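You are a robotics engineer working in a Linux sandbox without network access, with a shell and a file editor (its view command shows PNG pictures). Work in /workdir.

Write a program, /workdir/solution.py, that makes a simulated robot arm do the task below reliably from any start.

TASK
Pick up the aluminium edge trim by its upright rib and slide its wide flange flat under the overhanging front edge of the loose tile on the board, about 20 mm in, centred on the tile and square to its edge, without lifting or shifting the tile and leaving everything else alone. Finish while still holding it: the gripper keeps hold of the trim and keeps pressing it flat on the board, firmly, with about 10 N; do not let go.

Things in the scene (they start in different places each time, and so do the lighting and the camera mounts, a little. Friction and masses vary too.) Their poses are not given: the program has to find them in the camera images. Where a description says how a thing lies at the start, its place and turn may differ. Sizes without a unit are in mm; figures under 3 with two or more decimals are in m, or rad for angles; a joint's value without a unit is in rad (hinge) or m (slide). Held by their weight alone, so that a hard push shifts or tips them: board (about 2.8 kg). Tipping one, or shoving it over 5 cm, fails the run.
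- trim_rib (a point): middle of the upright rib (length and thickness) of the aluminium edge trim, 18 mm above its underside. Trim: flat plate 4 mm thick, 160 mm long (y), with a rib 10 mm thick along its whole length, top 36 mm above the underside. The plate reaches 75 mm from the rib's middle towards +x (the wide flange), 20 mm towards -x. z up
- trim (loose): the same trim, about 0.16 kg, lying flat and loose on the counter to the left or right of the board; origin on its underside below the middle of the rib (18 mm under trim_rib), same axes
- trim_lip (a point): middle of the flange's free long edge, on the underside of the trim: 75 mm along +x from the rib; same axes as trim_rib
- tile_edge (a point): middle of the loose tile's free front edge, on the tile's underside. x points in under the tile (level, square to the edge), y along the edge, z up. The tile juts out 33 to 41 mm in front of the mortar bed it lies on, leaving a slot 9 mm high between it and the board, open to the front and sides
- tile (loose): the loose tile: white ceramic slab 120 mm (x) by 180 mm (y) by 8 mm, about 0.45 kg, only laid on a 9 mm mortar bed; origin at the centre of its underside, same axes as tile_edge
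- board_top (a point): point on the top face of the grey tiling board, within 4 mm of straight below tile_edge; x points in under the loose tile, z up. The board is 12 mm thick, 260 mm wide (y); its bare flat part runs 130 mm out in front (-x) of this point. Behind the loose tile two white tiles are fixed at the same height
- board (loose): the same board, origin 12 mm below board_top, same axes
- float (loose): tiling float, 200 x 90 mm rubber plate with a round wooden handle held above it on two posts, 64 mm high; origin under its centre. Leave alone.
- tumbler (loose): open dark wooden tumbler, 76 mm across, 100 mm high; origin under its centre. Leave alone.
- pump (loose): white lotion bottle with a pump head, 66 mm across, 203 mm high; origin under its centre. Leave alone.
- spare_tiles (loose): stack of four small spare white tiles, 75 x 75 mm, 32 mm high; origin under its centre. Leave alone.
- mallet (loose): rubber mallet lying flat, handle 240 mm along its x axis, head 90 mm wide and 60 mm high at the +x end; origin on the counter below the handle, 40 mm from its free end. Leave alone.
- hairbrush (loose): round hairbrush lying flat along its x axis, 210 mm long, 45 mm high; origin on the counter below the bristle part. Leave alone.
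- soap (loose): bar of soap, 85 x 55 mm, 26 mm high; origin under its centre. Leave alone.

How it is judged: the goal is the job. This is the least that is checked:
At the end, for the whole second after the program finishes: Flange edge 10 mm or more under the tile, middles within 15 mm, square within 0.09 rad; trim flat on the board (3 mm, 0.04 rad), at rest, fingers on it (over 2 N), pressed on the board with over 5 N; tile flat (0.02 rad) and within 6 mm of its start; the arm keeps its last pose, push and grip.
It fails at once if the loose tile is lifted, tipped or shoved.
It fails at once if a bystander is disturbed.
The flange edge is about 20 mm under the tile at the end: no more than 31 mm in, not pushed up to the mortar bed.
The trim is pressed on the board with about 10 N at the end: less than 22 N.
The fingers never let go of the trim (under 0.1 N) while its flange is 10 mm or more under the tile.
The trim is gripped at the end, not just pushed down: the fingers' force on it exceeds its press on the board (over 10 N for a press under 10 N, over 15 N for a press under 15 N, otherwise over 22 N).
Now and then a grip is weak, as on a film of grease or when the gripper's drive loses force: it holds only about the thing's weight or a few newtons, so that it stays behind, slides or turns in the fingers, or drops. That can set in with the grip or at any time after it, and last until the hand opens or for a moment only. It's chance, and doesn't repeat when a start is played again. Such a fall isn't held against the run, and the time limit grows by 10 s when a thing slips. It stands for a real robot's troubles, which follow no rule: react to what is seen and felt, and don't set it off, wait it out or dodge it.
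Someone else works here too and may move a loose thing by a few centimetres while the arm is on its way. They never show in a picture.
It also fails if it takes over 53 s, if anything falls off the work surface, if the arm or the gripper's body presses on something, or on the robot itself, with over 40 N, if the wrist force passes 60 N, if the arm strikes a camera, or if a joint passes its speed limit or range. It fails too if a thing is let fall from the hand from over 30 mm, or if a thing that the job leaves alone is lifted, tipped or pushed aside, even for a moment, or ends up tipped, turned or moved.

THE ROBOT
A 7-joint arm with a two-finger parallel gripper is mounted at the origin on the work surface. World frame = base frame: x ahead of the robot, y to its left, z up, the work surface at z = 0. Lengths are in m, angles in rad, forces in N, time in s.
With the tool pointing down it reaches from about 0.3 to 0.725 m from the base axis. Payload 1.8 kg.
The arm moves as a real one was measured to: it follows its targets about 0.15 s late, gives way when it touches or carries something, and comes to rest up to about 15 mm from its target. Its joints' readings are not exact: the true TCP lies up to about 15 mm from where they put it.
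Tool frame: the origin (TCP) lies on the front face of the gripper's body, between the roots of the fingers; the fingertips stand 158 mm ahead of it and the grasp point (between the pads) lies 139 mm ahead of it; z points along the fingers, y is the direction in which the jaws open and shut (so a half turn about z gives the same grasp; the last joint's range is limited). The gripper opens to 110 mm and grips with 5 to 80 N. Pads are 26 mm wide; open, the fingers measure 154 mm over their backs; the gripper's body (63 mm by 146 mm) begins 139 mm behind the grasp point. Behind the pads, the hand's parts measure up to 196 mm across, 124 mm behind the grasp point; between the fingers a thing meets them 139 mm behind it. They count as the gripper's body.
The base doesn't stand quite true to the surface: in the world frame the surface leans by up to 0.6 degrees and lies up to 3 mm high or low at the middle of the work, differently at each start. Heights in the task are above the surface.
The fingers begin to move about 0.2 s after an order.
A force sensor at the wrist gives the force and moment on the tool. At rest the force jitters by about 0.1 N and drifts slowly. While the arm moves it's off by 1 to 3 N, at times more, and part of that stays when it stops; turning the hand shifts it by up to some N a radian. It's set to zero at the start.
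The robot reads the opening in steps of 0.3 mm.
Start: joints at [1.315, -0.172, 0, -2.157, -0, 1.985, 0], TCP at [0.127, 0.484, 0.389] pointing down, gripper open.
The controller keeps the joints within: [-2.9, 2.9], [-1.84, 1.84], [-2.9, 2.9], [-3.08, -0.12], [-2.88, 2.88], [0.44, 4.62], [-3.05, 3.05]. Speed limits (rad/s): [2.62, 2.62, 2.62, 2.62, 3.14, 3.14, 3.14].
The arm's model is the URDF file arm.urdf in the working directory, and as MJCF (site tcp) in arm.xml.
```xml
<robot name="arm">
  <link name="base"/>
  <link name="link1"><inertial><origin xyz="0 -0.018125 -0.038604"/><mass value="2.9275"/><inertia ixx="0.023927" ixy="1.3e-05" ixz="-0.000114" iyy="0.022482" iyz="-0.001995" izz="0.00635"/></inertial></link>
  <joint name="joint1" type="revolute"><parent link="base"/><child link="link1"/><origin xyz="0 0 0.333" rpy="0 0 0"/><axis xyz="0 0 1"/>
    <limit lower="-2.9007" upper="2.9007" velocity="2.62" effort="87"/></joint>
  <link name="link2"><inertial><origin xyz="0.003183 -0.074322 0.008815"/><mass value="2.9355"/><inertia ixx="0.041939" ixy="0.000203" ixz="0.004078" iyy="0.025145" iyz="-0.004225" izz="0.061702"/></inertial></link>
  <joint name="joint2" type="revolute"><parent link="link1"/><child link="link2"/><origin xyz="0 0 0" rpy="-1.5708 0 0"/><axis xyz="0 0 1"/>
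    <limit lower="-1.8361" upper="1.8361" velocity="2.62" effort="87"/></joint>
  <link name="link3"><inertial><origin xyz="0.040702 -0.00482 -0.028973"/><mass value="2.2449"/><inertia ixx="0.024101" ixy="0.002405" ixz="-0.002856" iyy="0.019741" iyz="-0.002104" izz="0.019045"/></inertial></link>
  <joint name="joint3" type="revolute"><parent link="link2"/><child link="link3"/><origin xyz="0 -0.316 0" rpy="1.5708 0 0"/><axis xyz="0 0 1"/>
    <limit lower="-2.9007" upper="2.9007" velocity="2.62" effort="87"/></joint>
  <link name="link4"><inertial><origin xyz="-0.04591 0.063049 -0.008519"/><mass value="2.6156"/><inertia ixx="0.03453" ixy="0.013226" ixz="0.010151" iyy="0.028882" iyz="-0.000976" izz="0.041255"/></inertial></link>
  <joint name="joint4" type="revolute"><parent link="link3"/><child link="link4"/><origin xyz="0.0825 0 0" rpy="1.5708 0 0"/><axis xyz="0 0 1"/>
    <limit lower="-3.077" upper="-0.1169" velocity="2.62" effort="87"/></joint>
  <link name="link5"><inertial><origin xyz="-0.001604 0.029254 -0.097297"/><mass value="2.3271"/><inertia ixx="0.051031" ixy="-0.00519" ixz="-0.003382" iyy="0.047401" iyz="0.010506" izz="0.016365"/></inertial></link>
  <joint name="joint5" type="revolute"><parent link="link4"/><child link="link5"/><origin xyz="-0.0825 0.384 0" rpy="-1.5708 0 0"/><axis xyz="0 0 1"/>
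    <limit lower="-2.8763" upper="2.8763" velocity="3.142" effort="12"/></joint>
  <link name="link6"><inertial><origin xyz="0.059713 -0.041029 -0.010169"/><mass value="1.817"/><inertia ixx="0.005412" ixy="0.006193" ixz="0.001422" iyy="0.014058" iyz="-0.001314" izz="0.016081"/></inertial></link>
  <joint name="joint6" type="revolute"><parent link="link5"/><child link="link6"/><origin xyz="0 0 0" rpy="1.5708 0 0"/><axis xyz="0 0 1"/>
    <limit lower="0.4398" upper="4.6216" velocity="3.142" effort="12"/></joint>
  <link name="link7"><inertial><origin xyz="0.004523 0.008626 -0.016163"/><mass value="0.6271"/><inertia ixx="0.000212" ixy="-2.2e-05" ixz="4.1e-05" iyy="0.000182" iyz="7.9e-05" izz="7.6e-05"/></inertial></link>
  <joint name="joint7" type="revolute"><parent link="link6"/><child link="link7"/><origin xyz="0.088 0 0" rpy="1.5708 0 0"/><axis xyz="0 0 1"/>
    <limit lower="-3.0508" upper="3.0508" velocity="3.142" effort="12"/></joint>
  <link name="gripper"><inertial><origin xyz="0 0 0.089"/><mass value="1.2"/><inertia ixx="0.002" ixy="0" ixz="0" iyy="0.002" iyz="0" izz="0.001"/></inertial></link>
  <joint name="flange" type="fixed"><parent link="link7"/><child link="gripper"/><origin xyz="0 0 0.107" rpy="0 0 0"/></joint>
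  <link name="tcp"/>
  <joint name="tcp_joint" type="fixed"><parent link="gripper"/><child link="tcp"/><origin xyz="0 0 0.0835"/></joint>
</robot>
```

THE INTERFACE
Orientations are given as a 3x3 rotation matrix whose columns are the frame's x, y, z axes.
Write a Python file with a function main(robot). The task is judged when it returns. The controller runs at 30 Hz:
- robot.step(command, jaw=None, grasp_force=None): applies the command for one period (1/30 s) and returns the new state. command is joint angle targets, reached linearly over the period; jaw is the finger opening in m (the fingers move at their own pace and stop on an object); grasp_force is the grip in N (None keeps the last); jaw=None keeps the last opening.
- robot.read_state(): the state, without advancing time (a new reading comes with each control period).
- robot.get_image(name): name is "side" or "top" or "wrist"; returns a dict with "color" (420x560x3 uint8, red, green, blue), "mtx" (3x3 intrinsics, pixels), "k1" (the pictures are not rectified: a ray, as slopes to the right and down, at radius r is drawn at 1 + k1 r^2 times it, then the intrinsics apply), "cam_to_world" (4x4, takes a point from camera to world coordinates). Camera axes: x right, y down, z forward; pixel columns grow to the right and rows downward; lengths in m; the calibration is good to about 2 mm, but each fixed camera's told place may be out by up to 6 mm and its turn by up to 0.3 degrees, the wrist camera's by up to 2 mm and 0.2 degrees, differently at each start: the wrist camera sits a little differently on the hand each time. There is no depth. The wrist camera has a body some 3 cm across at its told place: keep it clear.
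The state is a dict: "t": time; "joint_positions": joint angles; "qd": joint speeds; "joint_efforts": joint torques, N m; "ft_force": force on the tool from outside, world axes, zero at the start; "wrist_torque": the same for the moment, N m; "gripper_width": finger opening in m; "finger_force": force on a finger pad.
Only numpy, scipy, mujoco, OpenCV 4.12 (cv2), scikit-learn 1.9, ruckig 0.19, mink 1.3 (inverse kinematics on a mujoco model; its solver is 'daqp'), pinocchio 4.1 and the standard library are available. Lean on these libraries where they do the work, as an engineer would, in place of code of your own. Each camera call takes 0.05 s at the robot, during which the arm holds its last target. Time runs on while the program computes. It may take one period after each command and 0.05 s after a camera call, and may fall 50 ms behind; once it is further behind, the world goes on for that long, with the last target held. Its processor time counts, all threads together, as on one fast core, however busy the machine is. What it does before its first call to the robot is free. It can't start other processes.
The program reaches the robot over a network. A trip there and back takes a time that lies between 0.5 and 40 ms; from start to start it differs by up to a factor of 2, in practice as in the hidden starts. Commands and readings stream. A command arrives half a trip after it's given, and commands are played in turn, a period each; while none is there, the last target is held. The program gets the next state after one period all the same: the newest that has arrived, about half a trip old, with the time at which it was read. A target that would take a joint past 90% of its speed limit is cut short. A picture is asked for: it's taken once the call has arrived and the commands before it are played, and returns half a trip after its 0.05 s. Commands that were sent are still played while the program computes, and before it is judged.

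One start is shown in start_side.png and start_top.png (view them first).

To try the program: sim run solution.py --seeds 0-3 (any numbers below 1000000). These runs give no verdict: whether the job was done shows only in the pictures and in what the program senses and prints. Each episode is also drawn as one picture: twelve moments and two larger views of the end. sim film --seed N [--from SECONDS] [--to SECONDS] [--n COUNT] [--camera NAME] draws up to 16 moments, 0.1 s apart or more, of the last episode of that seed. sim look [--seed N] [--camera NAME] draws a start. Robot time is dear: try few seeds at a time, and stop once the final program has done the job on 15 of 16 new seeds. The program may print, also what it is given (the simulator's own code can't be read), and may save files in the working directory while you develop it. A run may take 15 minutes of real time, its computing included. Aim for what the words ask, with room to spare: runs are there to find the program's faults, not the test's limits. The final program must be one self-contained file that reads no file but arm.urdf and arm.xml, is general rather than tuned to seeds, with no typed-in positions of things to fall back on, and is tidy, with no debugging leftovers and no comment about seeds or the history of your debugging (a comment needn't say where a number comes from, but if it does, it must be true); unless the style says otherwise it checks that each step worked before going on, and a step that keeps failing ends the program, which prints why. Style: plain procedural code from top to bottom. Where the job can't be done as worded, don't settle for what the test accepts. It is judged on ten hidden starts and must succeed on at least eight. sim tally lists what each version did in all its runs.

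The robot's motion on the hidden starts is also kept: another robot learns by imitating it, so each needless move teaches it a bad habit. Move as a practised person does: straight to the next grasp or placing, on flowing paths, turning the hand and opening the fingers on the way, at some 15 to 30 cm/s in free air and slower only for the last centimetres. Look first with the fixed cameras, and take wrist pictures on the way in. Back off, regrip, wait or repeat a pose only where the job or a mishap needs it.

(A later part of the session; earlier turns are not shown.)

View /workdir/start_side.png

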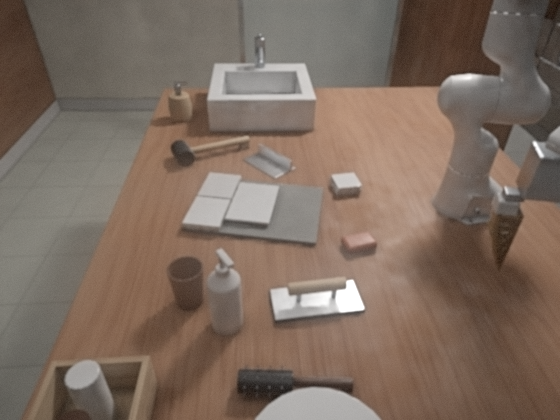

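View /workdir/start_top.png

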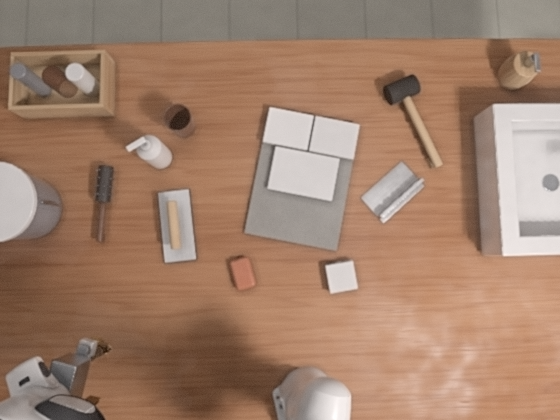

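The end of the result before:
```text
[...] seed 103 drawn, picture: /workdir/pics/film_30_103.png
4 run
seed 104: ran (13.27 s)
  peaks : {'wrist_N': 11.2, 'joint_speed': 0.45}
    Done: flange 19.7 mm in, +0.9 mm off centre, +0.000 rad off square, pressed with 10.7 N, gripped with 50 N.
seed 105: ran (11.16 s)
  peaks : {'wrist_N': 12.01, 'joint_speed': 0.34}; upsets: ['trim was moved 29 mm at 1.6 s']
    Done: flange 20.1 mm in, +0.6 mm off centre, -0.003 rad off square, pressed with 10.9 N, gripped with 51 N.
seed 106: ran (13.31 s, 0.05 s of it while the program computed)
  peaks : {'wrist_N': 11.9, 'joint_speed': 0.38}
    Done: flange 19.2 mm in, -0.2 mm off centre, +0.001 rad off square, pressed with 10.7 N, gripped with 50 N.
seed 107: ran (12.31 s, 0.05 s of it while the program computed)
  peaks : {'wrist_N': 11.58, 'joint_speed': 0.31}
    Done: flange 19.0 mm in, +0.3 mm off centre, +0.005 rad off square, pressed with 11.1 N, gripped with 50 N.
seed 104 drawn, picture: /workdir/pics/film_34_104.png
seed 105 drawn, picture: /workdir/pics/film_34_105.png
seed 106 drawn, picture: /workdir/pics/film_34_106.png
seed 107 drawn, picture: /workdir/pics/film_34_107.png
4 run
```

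```bash
cd /workdir; for r in 108-111 112-115; do sim run solution.py --seeds $r | tee -a fin.txt | grep -v printed: | sed 's/(forces smoothed.*limit)//'; done
python -c "
import cv2,re,numpy as np
F=re.findall(r'/workdir\S+png',open('fin.txt').read());print(len(F))
I=[cv2.putText(cv2.resize(cv2.imread(f)[675:],None,fx=.85,fy=.85,interpolation=cv2.INTER_AREA),f[-7:-4],(5,370),0,.8,(0,255,255),2) for f in F]
for k,n in ((0,'m.png'),(8,'m2.png')): cv2.imwrite(n,np.vstack([np.hstack(I[k+i:k+i+2]) for i in range(0,8,2)]))
"; sim tally
```

View /workdir/m.png

View /workdir/m2.png

```text
seed 108: ran (11.09 s, 0.06 s of it while the program computed)
  peaks : {'wrist_N': 12.57, 'joint_speed': 0.41}; upsets: ['trim was moved 27 mm at 1.5 s']
    Done: flange 19.8 mm in, +1.2 mm off centre, +0.003 rad off square, pressed with 10.8 N, gripped with 50 N.
seed 109: ran (14.12 s)
  peaks : {'wrist_N': 13.32, 'joint_speed': 0.34}
    Done: flange 18.6 mm in, +1.8 mm off centre, +0.001 rad off square, pressed with 10.0 N, gripped with 51 N.
seed 110: ran (17.35 s, 0.05 s of it while the program computed)
  peaks : {'wrist_N': 12.32, 'joint_speed': 0.32}
    Attempt 1, at 9.8 s: the trim has slipped in the fingers.
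    Done: flange 19.3 mm in, +0.8 mm off centre, -0.007 rad off square, pressed with 10.2 N, gripped with 50 N.
seed 111: ran (14.34 s, 0.05 s of it while the program computed)
  peaks : {'wrist_N': 10.86, 'joint_speed': 0.48}
    Done: flange 19.4 mm in, -0.4 mm off centre, +0.002 rad off square, pressed with 10.7 N, gripped with 50 N.
seed 108 drawn, picture: /workdir/pics/film_38_108.png
seed 109 drawn, picture: /workdir/pics/film_38_109.png
seed 110 drawn, picture: /workdir/pics/film_38_110.png
seed 111 drawn, picture: /workdir/pics/film_38_111.png
4 run
seed 112: ran (11.14 s, 0.05 s of it while the program computed)
  peaks : {'wrist_N': 13.74, 'joint_speed': 0.53}
    Done: flange 19.2 mm in, +1.7 mm off centre, -0.002 rad off square, pressed with 11.2 N, gripped with 50 N.
seed 113: ran (11.83 s)
  peaks : {'wrist_N': 11.62, 'joint_speed': 0.37}
    Done: flange 19.6 mm in, +0.2 mm off centre, -0.003 rad off square, pressed with 10.5 N, gripped with 50 N.
seed 114: ran (11.22 s, 0.06 s of it while the program computed)
  peaks : {'wrist_N': 11.65, 'joint_speed': 0.32}
    Done: flange 19.3 mm in, -0.1 mm off centre, +0.003 rad off square, pressed with 11.0 N, gripped with 51 N.
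seed 115: ran (13.02 s, 0.07 s of it while the program computed)
  peaks : {'wrist_N': 11.44, 'joint_speed': 0.55}
    Done: flange 20.1 mm in, +0.7 mm off centre, +0.004 rad off square, pressed with 10.7 N, gripped with 51 N.
seed 112 drawn, picture: /workdir/pics/film_42_112.png
seed 113 drawn, picture: /workdir/pics/film_42_113.png
seed 114 drawn, picture: /workdir/pics/film_42_114.png
seed 115 drawn, picture: /workdir/pics/film_42_115.png
4 run
16
version 1, cap.py: 3 runs, on seeds 0-2; peak wrist force 0 N, highest fall 0 mm, largest shift of a thing to be left alone 0 mm
version 2, ex.py: 3 runs, on seeds 0-2; peak wrist force 11 N, highest fall 0 mm, largest shift of a thing to be left alone 0 mm
version 3, dev.py: 3 runs, on seeds 0-2; peak wrist force 11 N, highest fall 0 mm, largest shift of a thing to be left alone 0 mm
version 4, dev.py: 6 runs, on seeds 3-8; peak wrist force 16 N, highest fall 0 mm, largest shift of a thing to be left alone 0 mm
version 5, dev.py: 6 runs, on seeds 3-5,9-11; peak wrist force 12 N, highest fall 0 mm, largest shift of a thing to be left alone 0 mm
version 6, dev.py: 5 runs, on seeds 3-5,10-11; peak wrist force 18 N, highest fall 31 mm, largest shift of a thing to be left alone 0 mm
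version 7, solution.py as it stands: 16 runs, on seeds 100-115; peak wrist force 14 N, highest fall 0 mm, largest shift of a thing to be left alone 0 mm
```

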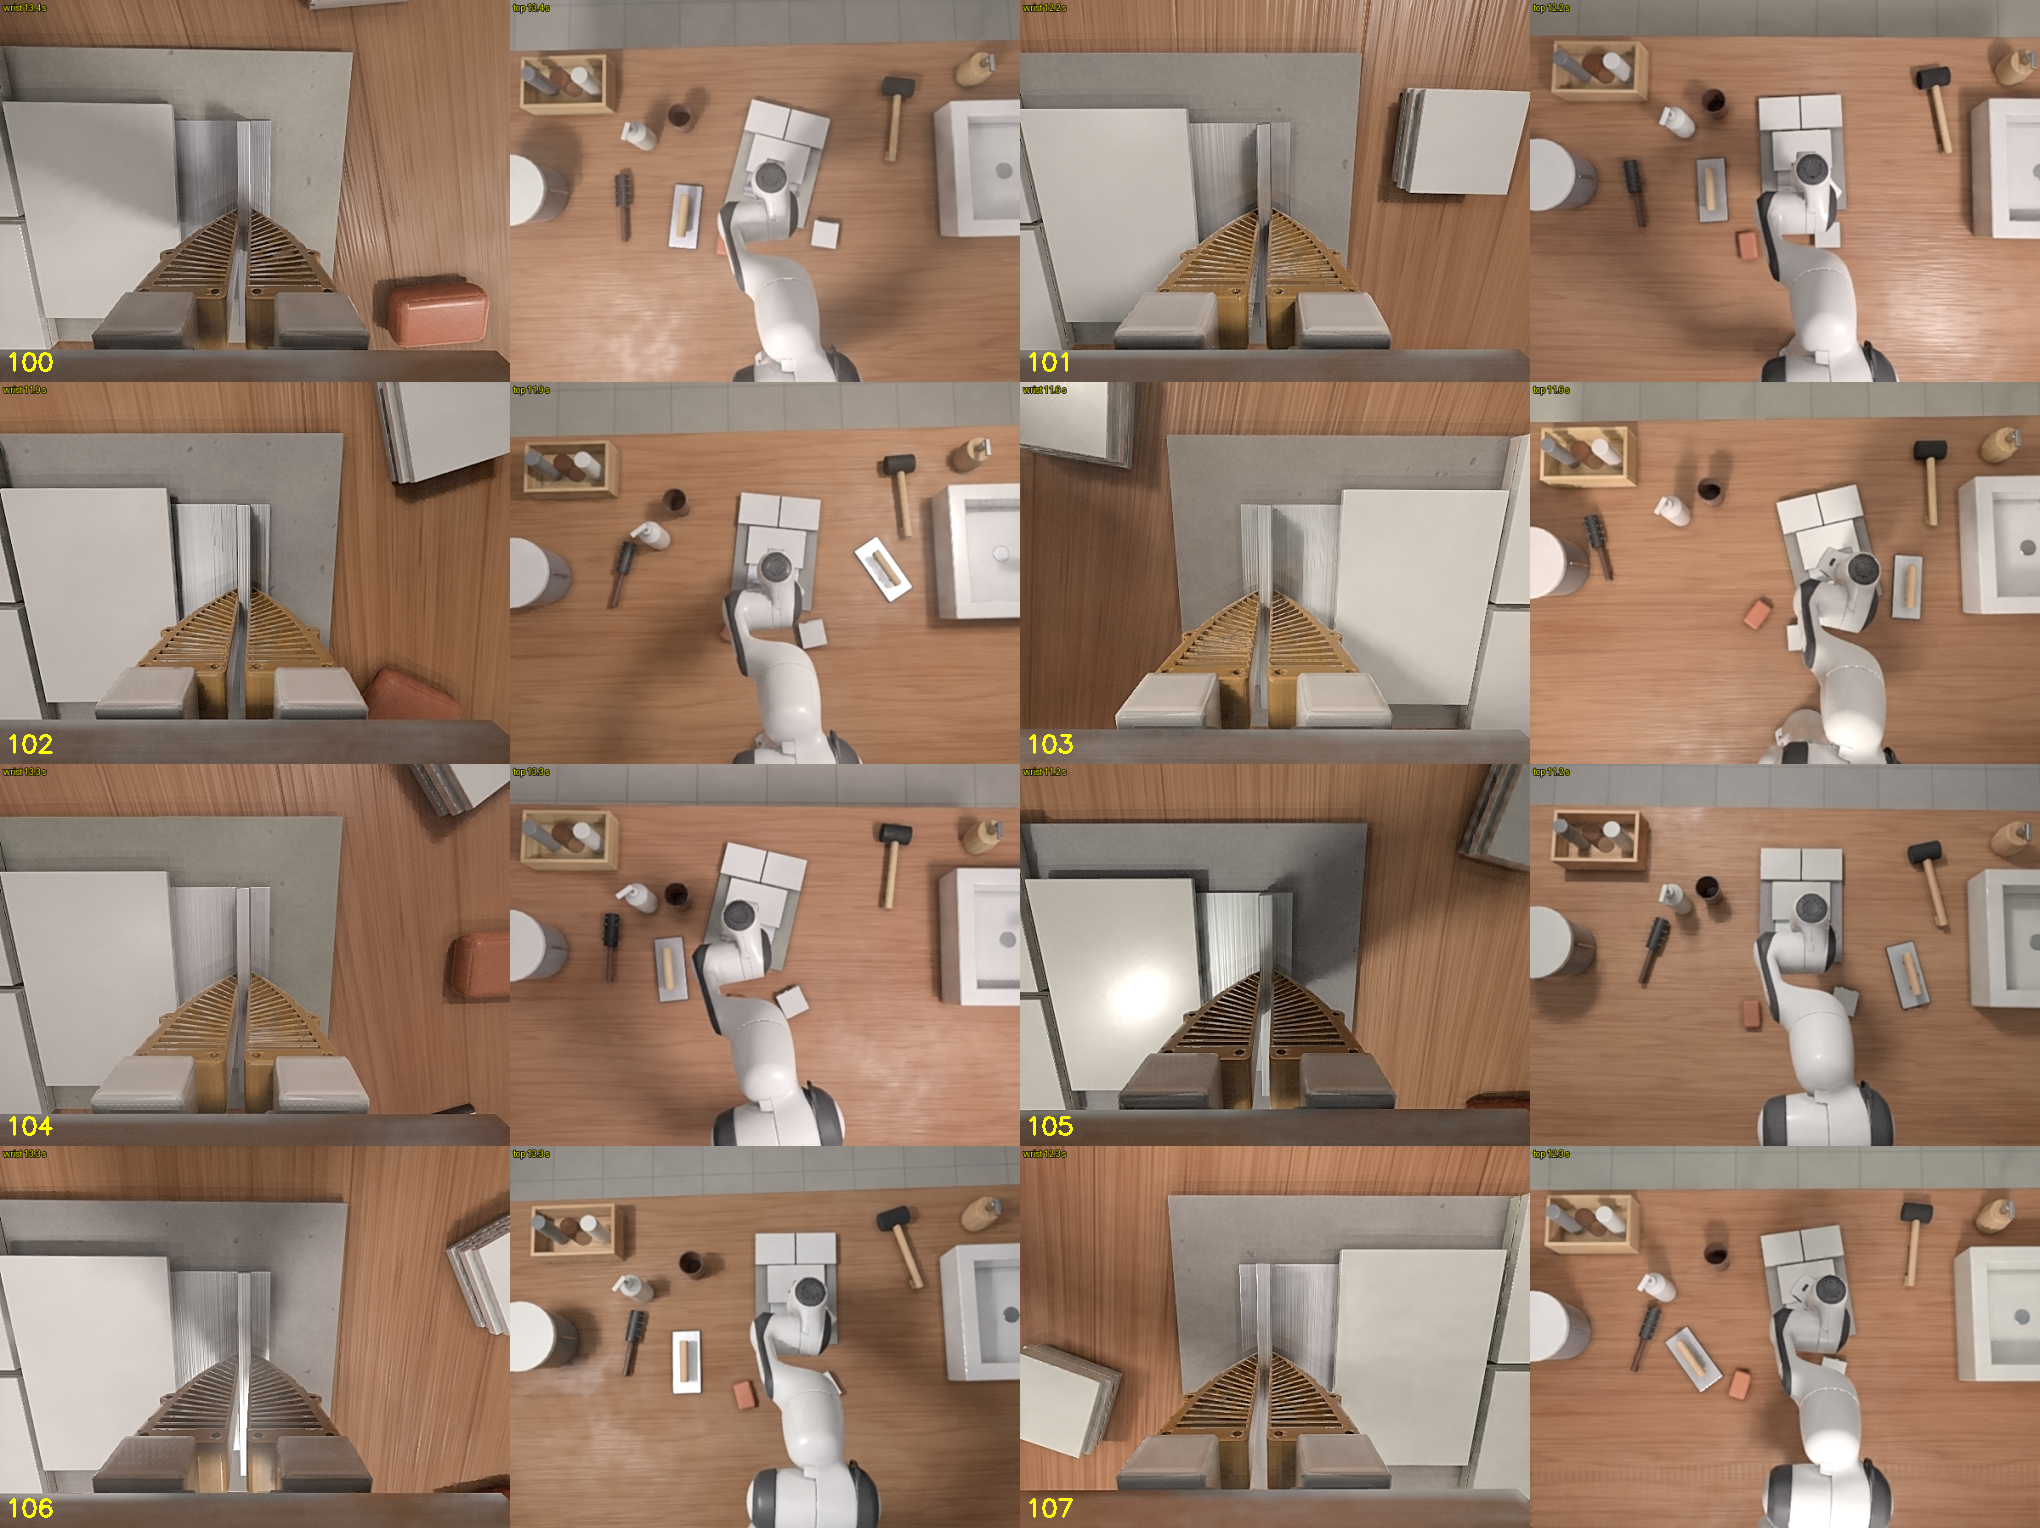

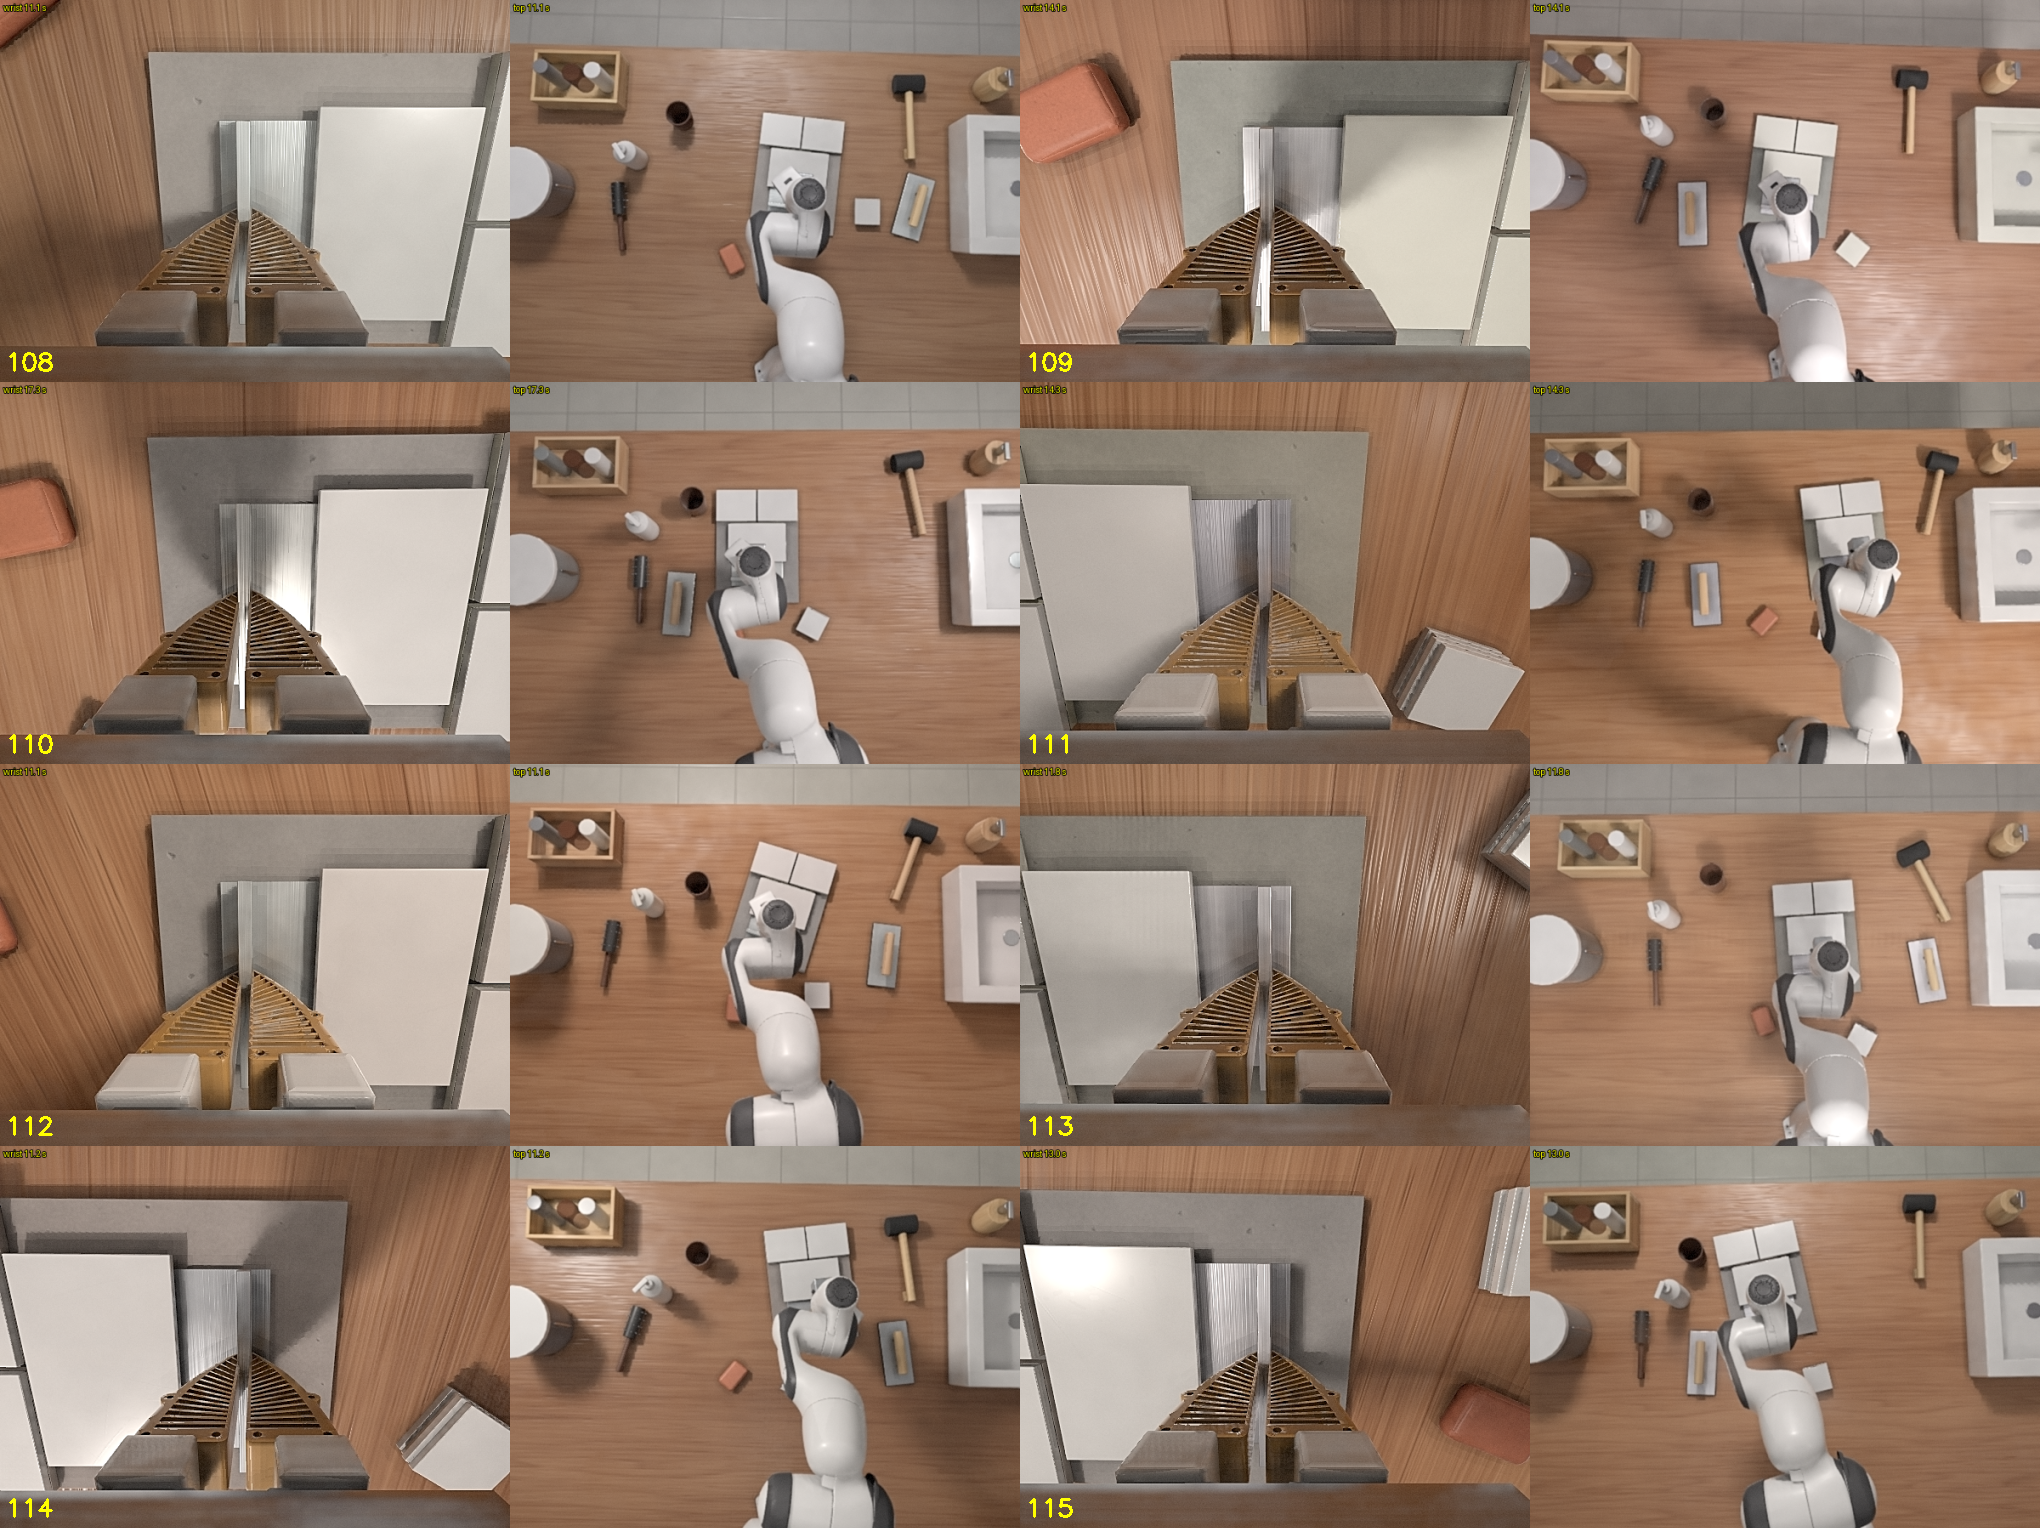

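```bash
cd /workdir; sim film --seed 110 --from 5 --to 11 --n 16 --camera wrist > f.txt; cp $(grep -o '/workdir.*png' f.txt) m.png; sed -n 1,56p solution.py; grep -niE 'seed|dbg|pickle' solution.py
```

View /workdir/m.png

```text
"""Slide the edge trim's flange under the loose tile and keep it pressed on the board.

The top camera gives rough poses. Wrist pictures on the way give the trim and the tile
relative to the hand, so that errors of the joint readings cancel. The wrist's force and
moment keep the trim pressed and flat while it slides in.

Poses are 4x4 matrices. The "hand" frame lies between the fingertips, z up along the
fingers, y across the jaws. The "tile" frame lies on the board below the middle of the
tile's front edge, x pointing in under the tile.
"""
from types import SimpleNamespace

import cv2
import mink
import mujoco
import numpy as np
import ruckig
from scipy.optimize import least_squares

cv2.setNumThreads(1)
inv, norm = np.linalg.inv, np.linalg.norm

# Robot
DT = 1 / 30
TIP = 0.158                 # fingertips ahead of the TCP
WRIST = 0.3485              # the point the moment is taken about, behind the fingertips
LAG = np.array([0.14, 0.14, 0.14, 0.2, 0.14, 0.14])     # s by which the hand's coordinates trail their targets
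BANDWIDTH = 7.5             # rad/s of that second-order response
MODEL = mujoco.MjModel.from_xml_path("arm.xml")
DATA = mujoco.MjData(MODEL)

# Things
LIP, HEEL, HALF_LENGTH = 0.075, -0.020, 0.080
PLATE_TOP, RIB_TOP, HALF_RIB = 0.004, 0.036, 0.005
TILE_DEPTH, TILE_HALF_WIDTH, TILE_TOP = 0.120, 0.090, 0.017
BOARD_LENGTH, BOARD_HALF_WIDTH, BOARD_FRONT, BOARD_TOP = 0.356, 0.130, -0.130, 0.012

# Job
DEPTH = 0.020               # flange under the tile at the end
GAP = 0.020                 # flange in front of the tile when it is set down
PRESS = 10.5                # N between trim and board
GRIP = 50.0
OPENING = 0.050
GRASP_HEIGHT = 0.007        # fingertips above the trim's underside
HOVER_HEIGHT = 0.050
LOOK_HEIGHT = 0.140
CARRY_HEIGHT = 0.063        # trim's underside above the board
LANDING_HEIGHT = 0.012      # trim's underside above the board for the last look
BASE_CLEARANCE = 0.35       # least distance of the hand from the base axis
SPEED = 0.28
TURN_SPEED = 1.4
BLEND = 0.55                # s by which one stroke overlaps the next in free air
ATTEMPTS = 5


# ---------------------------------------------------------------- geometry
```

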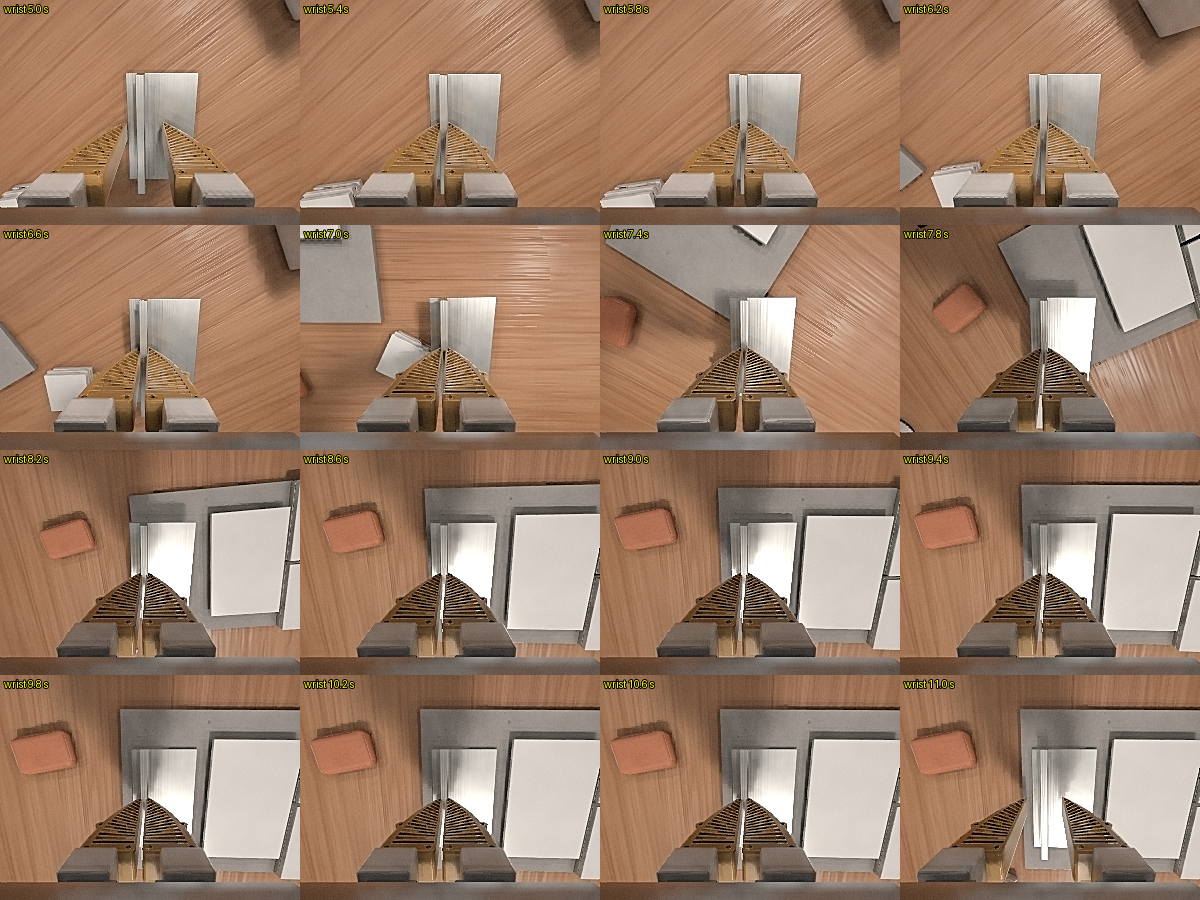

